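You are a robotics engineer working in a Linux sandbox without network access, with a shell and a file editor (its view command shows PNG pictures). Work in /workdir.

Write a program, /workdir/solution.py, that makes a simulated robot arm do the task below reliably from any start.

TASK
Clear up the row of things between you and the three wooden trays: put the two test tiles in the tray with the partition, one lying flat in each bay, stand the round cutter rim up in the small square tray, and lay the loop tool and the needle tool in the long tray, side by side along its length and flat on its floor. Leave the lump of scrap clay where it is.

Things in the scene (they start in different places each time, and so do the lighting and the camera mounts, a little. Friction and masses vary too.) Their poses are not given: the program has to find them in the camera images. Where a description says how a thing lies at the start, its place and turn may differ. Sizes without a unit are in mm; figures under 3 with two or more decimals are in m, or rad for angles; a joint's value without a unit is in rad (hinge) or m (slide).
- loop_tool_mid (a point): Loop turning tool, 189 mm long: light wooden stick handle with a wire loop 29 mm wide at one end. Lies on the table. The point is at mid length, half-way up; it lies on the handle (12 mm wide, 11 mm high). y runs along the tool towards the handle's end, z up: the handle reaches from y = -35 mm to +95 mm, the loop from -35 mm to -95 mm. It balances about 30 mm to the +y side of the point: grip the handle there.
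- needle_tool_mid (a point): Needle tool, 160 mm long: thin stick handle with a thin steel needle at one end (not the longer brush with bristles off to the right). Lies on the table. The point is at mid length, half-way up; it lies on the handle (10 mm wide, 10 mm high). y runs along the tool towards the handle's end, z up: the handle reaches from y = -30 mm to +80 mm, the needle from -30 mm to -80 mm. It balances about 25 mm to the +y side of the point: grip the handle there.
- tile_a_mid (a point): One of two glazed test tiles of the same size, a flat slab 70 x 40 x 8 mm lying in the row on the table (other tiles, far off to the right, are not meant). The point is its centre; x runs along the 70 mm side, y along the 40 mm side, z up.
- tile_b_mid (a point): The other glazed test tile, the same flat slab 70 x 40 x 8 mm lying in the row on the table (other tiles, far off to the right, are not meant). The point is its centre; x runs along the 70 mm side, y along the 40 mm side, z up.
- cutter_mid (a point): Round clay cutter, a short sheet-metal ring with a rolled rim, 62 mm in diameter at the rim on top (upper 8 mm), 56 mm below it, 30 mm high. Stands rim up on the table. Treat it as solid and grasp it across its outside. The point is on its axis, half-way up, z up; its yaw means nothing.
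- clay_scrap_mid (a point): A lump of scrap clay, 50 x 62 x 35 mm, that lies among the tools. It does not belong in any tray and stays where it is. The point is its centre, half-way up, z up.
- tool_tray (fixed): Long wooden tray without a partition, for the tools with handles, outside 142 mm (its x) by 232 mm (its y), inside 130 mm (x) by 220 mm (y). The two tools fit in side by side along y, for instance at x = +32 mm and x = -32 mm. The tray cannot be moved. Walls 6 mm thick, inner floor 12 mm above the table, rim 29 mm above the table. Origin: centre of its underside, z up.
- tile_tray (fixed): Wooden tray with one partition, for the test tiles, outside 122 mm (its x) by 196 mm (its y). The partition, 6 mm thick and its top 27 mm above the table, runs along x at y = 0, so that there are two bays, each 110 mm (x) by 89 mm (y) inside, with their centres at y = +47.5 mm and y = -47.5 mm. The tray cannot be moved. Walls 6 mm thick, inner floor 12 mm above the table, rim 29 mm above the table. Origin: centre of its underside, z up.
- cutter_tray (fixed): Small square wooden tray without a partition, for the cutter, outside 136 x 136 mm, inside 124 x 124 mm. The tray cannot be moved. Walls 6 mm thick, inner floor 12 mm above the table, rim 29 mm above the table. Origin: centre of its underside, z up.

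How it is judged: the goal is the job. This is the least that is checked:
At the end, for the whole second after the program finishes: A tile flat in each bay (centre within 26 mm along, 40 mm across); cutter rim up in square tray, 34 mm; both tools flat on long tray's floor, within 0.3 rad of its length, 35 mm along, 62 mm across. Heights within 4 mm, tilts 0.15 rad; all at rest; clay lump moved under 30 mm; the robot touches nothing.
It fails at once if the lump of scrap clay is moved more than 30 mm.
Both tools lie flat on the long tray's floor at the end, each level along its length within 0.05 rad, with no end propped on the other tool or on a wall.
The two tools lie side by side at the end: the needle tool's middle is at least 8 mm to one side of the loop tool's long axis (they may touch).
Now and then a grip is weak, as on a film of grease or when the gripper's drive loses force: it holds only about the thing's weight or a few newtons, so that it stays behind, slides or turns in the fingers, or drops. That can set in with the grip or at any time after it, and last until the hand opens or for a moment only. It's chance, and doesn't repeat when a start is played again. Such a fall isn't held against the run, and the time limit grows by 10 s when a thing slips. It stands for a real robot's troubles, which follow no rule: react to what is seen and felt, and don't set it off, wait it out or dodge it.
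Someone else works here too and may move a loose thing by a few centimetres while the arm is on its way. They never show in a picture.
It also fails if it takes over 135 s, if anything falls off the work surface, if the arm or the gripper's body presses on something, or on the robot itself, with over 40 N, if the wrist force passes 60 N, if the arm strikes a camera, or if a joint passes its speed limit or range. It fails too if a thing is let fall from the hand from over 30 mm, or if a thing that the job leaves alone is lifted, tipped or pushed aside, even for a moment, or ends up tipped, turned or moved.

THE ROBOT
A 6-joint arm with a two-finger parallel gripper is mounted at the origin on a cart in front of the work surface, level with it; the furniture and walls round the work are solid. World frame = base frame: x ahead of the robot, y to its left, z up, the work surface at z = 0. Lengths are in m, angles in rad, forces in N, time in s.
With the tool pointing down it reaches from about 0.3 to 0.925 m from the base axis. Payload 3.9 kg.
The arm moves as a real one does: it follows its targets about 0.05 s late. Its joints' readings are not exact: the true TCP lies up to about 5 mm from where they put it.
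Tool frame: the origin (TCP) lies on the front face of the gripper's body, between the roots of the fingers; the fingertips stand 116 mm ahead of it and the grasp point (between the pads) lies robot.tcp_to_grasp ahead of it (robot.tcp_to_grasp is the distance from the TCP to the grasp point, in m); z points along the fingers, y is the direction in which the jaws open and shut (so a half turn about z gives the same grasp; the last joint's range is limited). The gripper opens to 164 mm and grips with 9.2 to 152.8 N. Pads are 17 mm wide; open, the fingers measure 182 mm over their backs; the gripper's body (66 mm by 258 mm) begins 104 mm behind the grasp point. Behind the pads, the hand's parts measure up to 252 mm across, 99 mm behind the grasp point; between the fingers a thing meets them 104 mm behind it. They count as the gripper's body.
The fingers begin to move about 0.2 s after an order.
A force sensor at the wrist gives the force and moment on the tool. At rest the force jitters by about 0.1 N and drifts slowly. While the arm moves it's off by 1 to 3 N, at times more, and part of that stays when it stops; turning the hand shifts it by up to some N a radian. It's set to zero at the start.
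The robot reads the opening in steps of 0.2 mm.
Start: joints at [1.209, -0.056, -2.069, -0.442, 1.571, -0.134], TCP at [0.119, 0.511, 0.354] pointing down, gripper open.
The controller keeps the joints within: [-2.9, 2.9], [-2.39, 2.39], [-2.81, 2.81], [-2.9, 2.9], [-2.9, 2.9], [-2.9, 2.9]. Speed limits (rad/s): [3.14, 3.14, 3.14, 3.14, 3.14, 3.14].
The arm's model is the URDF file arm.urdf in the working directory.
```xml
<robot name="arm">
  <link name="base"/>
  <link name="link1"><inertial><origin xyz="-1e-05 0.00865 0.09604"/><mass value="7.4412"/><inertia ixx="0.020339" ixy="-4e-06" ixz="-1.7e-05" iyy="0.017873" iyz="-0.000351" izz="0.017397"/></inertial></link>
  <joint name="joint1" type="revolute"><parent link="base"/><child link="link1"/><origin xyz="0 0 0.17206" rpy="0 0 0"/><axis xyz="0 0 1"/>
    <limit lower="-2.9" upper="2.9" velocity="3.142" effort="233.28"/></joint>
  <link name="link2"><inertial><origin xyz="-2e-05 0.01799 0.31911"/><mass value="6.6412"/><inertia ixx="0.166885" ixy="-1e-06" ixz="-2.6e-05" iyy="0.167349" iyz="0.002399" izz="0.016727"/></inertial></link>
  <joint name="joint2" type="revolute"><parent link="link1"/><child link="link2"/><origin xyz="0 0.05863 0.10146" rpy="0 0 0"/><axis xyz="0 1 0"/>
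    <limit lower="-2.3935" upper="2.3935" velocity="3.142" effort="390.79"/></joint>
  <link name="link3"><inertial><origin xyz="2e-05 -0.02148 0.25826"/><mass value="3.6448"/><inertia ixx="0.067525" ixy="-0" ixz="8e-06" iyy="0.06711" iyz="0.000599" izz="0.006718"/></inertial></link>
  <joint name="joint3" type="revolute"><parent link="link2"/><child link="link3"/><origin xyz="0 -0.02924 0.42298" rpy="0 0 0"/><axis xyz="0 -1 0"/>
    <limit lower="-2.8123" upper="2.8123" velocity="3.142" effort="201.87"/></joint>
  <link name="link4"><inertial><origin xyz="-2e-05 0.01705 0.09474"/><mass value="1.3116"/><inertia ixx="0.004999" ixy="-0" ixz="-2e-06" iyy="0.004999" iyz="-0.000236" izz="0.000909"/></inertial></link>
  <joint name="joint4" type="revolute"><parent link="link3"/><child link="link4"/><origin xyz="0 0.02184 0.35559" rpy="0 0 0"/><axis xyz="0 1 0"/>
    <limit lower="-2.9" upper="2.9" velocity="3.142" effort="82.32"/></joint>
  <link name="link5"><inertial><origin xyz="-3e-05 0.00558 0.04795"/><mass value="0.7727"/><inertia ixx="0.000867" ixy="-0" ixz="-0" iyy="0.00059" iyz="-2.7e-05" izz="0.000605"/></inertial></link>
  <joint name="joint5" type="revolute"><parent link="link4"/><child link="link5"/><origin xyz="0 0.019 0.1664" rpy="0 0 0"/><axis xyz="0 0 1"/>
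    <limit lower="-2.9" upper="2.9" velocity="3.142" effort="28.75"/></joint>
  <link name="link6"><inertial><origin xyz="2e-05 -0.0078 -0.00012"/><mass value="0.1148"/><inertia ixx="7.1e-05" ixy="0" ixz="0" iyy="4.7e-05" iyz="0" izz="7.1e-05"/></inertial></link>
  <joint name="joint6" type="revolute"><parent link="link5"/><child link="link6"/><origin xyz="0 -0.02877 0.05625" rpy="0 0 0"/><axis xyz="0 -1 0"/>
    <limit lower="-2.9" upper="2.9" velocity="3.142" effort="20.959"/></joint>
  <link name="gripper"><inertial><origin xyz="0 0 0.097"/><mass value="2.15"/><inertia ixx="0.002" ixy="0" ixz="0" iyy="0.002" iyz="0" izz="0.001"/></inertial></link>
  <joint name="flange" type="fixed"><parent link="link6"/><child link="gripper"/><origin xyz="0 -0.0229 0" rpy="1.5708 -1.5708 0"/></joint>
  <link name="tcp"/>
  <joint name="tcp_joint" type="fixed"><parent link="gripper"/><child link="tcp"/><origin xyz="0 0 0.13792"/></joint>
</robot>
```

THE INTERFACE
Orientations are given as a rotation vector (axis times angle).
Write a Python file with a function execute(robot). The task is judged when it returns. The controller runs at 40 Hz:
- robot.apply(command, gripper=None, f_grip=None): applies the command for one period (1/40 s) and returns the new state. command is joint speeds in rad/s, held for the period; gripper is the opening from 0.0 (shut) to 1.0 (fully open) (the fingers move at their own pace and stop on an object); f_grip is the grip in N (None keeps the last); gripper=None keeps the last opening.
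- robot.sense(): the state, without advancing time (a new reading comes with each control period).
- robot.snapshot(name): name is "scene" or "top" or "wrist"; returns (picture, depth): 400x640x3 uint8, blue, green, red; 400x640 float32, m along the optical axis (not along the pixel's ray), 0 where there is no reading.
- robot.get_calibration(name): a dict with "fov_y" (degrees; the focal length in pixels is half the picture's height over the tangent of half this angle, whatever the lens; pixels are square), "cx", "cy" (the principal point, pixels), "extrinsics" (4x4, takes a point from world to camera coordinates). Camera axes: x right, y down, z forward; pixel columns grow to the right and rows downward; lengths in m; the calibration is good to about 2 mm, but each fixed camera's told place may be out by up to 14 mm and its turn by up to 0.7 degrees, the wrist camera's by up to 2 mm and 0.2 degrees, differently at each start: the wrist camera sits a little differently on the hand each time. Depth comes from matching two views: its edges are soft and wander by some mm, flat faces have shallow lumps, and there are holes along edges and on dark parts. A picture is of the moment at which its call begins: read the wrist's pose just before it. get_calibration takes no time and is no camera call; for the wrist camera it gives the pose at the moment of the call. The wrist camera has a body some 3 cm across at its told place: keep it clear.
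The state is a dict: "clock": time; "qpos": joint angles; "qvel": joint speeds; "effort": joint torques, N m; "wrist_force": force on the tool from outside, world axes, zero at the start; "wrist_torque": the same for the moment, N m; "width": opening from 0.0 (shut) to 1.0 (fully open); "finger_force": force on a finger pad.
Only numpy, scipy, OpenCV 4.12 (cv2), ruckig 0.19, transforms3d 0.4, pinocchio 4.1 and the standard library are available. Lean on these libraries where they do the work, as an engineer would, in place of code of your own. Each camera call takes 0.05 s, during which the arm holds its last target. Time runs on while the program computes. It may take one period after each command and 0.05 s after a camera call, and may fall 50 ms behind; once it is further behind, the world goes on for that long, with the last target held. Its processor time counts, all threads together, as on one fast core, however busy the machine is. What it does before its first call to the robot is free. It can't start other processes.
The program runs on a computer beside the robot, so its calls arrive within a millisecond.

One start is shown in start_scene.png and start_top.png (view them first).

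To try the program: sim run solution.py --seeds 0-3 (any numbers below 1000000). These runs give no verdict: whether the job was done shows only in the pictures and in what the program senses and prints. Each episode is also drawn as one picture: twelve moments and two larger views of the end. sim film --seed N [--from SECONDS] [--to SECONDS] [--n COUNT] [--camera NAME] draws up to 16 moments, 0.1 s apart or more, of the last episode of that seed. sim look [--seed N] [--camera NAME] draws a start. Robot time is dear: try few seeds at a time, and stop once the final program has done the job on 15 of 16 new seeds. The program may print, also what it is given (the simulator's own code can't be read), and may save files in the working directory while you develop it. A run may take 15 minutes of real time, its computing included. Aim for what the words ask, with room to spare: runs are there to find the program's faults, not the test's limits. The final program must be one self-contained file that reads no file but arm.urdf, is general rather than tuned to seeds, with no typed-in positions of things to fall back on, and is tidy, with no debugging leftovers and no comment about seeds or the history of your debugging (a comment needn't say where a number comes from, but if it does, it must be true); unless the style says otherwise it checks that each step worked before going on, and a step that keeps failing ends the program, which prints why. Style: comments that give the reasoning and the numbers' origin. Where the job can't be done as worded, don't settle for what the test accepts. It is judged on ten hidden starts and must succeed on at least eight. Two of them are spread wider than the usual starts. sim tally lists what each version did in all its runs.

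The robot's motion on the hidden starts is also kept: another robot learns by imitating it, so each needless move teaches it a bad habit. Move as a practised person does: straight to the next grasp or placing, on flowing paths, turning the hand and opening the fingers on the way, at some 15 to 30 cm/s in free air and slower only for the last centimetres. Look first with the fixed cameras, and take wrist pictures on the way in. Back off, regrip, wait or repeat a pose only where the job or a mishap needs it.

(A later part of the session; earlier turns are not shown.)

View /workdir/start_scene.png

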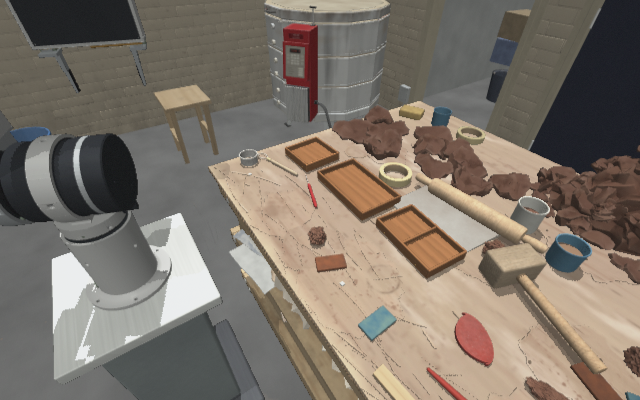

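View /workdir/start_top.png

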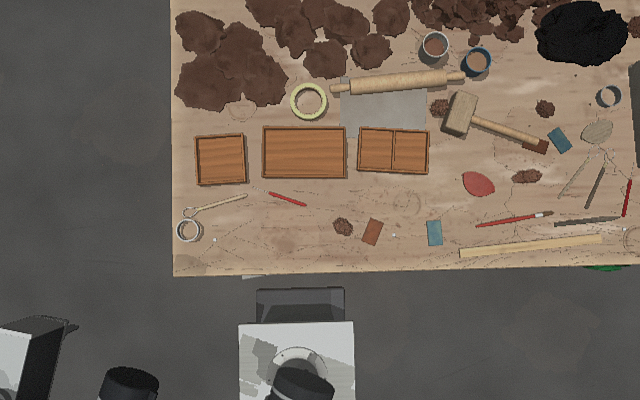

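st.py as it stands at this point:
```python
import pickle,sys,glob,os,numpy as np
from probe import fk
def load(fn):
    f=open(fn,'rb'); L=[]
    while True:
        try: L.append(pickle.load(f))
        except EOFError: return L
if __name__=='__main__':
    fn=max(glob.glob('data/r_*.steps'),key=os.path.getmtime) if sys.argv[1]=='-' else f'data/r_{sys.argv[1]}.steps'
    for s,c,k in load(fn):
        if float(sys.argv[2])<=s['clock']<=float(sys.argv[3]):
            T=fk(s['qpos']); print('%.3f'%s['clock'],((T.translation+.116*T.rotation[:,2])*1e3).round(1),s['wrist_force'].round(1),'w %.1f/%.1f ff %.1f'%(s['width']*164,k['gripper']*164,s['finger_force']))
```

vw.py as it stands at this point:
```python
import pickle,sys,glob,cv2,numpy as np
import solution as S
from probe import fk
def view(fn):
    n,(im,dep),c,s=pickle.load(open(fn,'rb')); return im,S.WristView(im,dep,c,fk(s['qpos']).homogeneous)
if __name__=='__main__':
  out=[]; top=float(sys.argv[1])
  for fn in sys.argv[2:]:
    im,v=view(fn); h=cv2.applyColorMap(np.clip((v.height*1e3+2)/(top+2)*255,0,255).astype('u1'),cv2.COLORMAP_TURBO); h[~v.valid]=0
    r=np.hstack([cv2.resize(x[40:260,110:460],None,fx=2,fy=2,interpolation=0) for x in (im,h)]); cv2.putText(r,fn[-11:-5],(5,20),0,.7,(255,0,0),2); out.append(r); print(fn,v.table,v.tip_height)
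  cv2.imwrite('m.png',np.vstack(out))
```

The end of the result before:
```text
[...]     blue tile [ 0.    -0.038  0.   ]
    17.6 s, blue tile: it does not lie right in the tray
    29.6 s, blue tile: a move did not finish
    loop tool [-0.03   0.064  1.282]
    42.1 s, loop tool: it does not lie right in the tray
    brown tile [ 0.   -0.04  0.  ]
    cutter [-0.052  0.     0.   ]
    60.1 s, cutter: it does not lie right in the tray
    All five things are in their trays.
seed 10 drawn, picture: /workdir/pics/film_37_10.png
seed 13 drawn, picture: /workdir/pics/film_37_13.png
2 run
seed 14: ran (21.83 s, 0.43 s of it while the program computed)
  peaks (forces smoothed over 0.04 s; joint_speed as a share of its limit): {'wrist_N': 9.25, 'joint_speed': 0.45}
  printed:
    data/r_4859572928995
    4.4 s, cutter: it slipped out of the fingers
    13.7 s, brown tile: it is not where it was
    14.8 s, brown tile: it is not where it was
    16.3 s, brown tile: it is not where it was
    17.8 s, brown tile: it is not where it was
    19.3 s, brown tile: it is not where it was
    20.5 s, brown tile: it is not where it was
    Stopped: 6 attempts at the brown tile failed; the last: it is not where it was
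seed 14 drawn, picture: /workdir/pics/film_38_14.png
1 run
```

```bash
cd /workdir; awk '$1>17 && $1<33' data/r_4794578641738.txt | cut -c1-140; python3 st.py 4794578641738 20.5 29.7 | awk 'NR<45 && NR%3==0|| NR%40==0';  awk '$1>10 && $1<16.5' data/r_4859572928995.txt | cut -c1-140; python3 vw.py 20 data/r_4859572928995_01[34].*view
```

View /workdir/m.png

```text
 17.62 find_thing 10ms blue tile {} tip 70 [ 628.1 -264.8 -186.5] d[ 1.1 13.2 -1.4] b 19.5 [-0.007  0.414]
 17.64 lies_right 1ms blue tile False [ 0.4 22.3]
 17.67 choose_grasp 5ms blue tile 0.000 1.57 0.07 0.004
 18.97 find_thing 10ms blue tile {} tip 118 [ 624.3 -264.  -185.7] d[-3.8  0.8  0.7] b 18.7 [-0.002  0.407]
 18.99 choose_grasp 8ms blue tile 0.007 3.14 0.04 0.009
 20.24 find_thing 14ms blue tile {} tip 52 [ 628.2 -265.1 -185.7] d[ 3.9 -1.1  0. ] b 19.6 [-0.002  0.397]
 21.02 touch_down 37ms h 13.6 touch None tz -2.3
 21.34 pick 243ms width 38.3 f 16.0
 31.27 touch_down 52ms h 22.0 touch None tz -2.3
 31.87 choose_grasp 5ms blue tile 0.000 3.14 0.04 0.009
 32.17 find_thing 10ms blue tile {} tip 99 [ 629.3 -243.6 -182.2] d[-0.8 -3.7  2.9] b 12.0 [ 0.004 -0.003]
 32.19 choose_grasp 8ms blue tile 0.000 3.14 0.04 0.004
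 32.74 find_thing 16ms blue tile {} tip 79 [ 629.9 -243.4 -182.2] d[0.5 0.2 0. ] b 11.9 [ 0.    -0.006]
20.567 [ 621.8 -264.4   34.9] [ 1.6  0.4 -1. ] w 58.0/58.0 ff 0.0
20.642 [ 622.2 -264.6   28.3] [ 1.6 -0.  -0.2] w 58.0/58.0 ff 0.0
20.717 [ 622.  -264.5   22.5] [ 1.2 -0.3 -0.7] w 58.0/58.0 ff 0.0
20.792 [ 621.8 -264.4   18.2] [ 0.4  0.3 -1.1] w 58.0/58.0 ff 0.0
20.867 [ 621.8 -264.5   15.3] [ 1.1  0.9 -0.2] w 58.0/58.0 ff 0.0
20.942 [ 621.8 -264.6   13.3] [1.1 0.6 0.2] w 58.0/0.0 ff 0.0
21.017 [ 621.8 -264.7   12.1] [ 1.1  0.3 -0.2] w 58.0/0.0 ff 0.0
21.092 [ 621.7 -264.7   11.6] [ 0.6  0.2 -0. ] w 58.0/0.0 ff 0.0
21.167 [ 621.8 -264.7   11.6] [0.4 0.3 0.3] w 54.8/0.0 ff 0.0
21.242 [ 621.6 -265.2   11.7] [  8.7 -21.1 -14.3] w 45.6/0.0 ff 12.2
21.317 [ 620.4 -268.7   11.9] [  4.3 -13.1  -5.7] w 38.3/0.0 ff 16.0
21.392 [ 620.4 -268.8   11.9] [  3.3 -12.   -3.9] w 38.3/0.0 ff 16.0
21.467 [ 620.2 -268.6   12.1] [  9.4 -16.1 -14.2] w 38.3/0.0 ff 16.0
21.492 [ 619.7 -268.6   12.4] [  7.4 -18.7 -17.5] w 38.6/0.0 ff 16.0
21.542 [ 618.1 -268.4   14.2] [  1.9 -18.1 -18.8] w 38.6/0.0 ff 16.0
22.492 [ 623.2 -238.9   57.8] [1.  0.3 0. ] w 38.1/0.0 ff 16.0
23.492 [ 623.2 -239.2   57.9] [ 1.1  0.5 -0.2] w 38.1/0.0 ff 16.0
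24.492 [ 623.2 -239.2   57.9] [ 0.9  0.3 -0.2] w 38.1/0.0 ff 16.0
25.492 [ 623.2 -239.2   57.9] [ 1.   0.4 -0.4] w 38.1/0.0 ff 16.0
26.492 [ 623.2 -239.2   57.9] [ 1.1  0.5 -0.2] w 38.1/0.0 ff 16.0
27.492 [ 623.2 -239.2   57.9] [ 1.   0.5 -0.2] w 38.1/0.0 ff 16.0
28.492 [ 623.2 -239.2   57.9] [ 0.9  0.5 -0.2] w 38.1/0.0 ff 16.0
29.492 [ 623.2 -239.2   57.9] [ 0.9  0.4 -0. ] w 38.1/0.0 ff 16.0
 10.73 find_tray 24ms square tray [ 613.7 -277.7   85.9] d[-2.5 -4.5 -0.7]
 11.46 touch_down 44ms h 22.0 touch None tz -2.9
 12.23 find_thing 7ms cutter {} tip 73 [ 614.5 -277.9   -0.7] d[0.3 0.1 0. ] b 11.5 [-0.007  0.001]
 12.26 lies_right 1ms cutter True [-0.2 -0.9]
 12.26 choose_grasp 3ms brown tile 0.000 0.00 0.04 0.009
 13.76 find_thing 10ms brown tile {} tip 119 None
 13.76 find_thing 16ms brown tile {} tip 119 None
 14.41 find_thing 21ms brown tile {} tip 140 [ 440.3 -405.3  -68.8] d[-6.2  3.  -0.7] b -0.2 [-0.    -0.004]
 14.41 lies_right 1ms brown tile False [-206.4 -354.2]
 14.41 choose_grasp 2ms brown tile 0.000 0.00 0.04 0.009
 14.83 find_thing 10ms brown tile {} tip 126 None
 14.83 find_thing 14ms brown tile {} tip 126 None
 15.56 find_thing 22ms brown tile {} tip 140 [ 440.6 -405.   -68.8] d[0.2 0.3 0. ] b -0.2 [ 0.005 -0.006]
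 15.56 lies_right 1ms brown tile False [-206.1 -353.9]
 15.56 choose_grasp 2ms brown tile 0.000 0.00 0.04 0.009
 16.01 find_thing 12ms brown tile {} tip 124 [ 440.3 -405.4  -68.8] d[-0.3 -0.4  0. ] b -0.2 [0.    0.007]
 16.03 choose_grasp 4ms brown tile 0.000 0.00 0.04 0.009
 16.36 find_thing 12ms brown tile {} tip 78 None
 16.36 find_thing 16ms brown tile {} tip 78 None
data/r_4859572928995_013.71.view [-0.00574462  0.00429386  0.00127137] 0.1193047294138822
data/r_4859572928995_014.36.view [-0.00596668  0.00492405  0.00144134] 0.14028055980699322
data/r_4859572928995_014.78.view [-0.0061949   0.00457816  0.00150318] 0.12580844027374757
```

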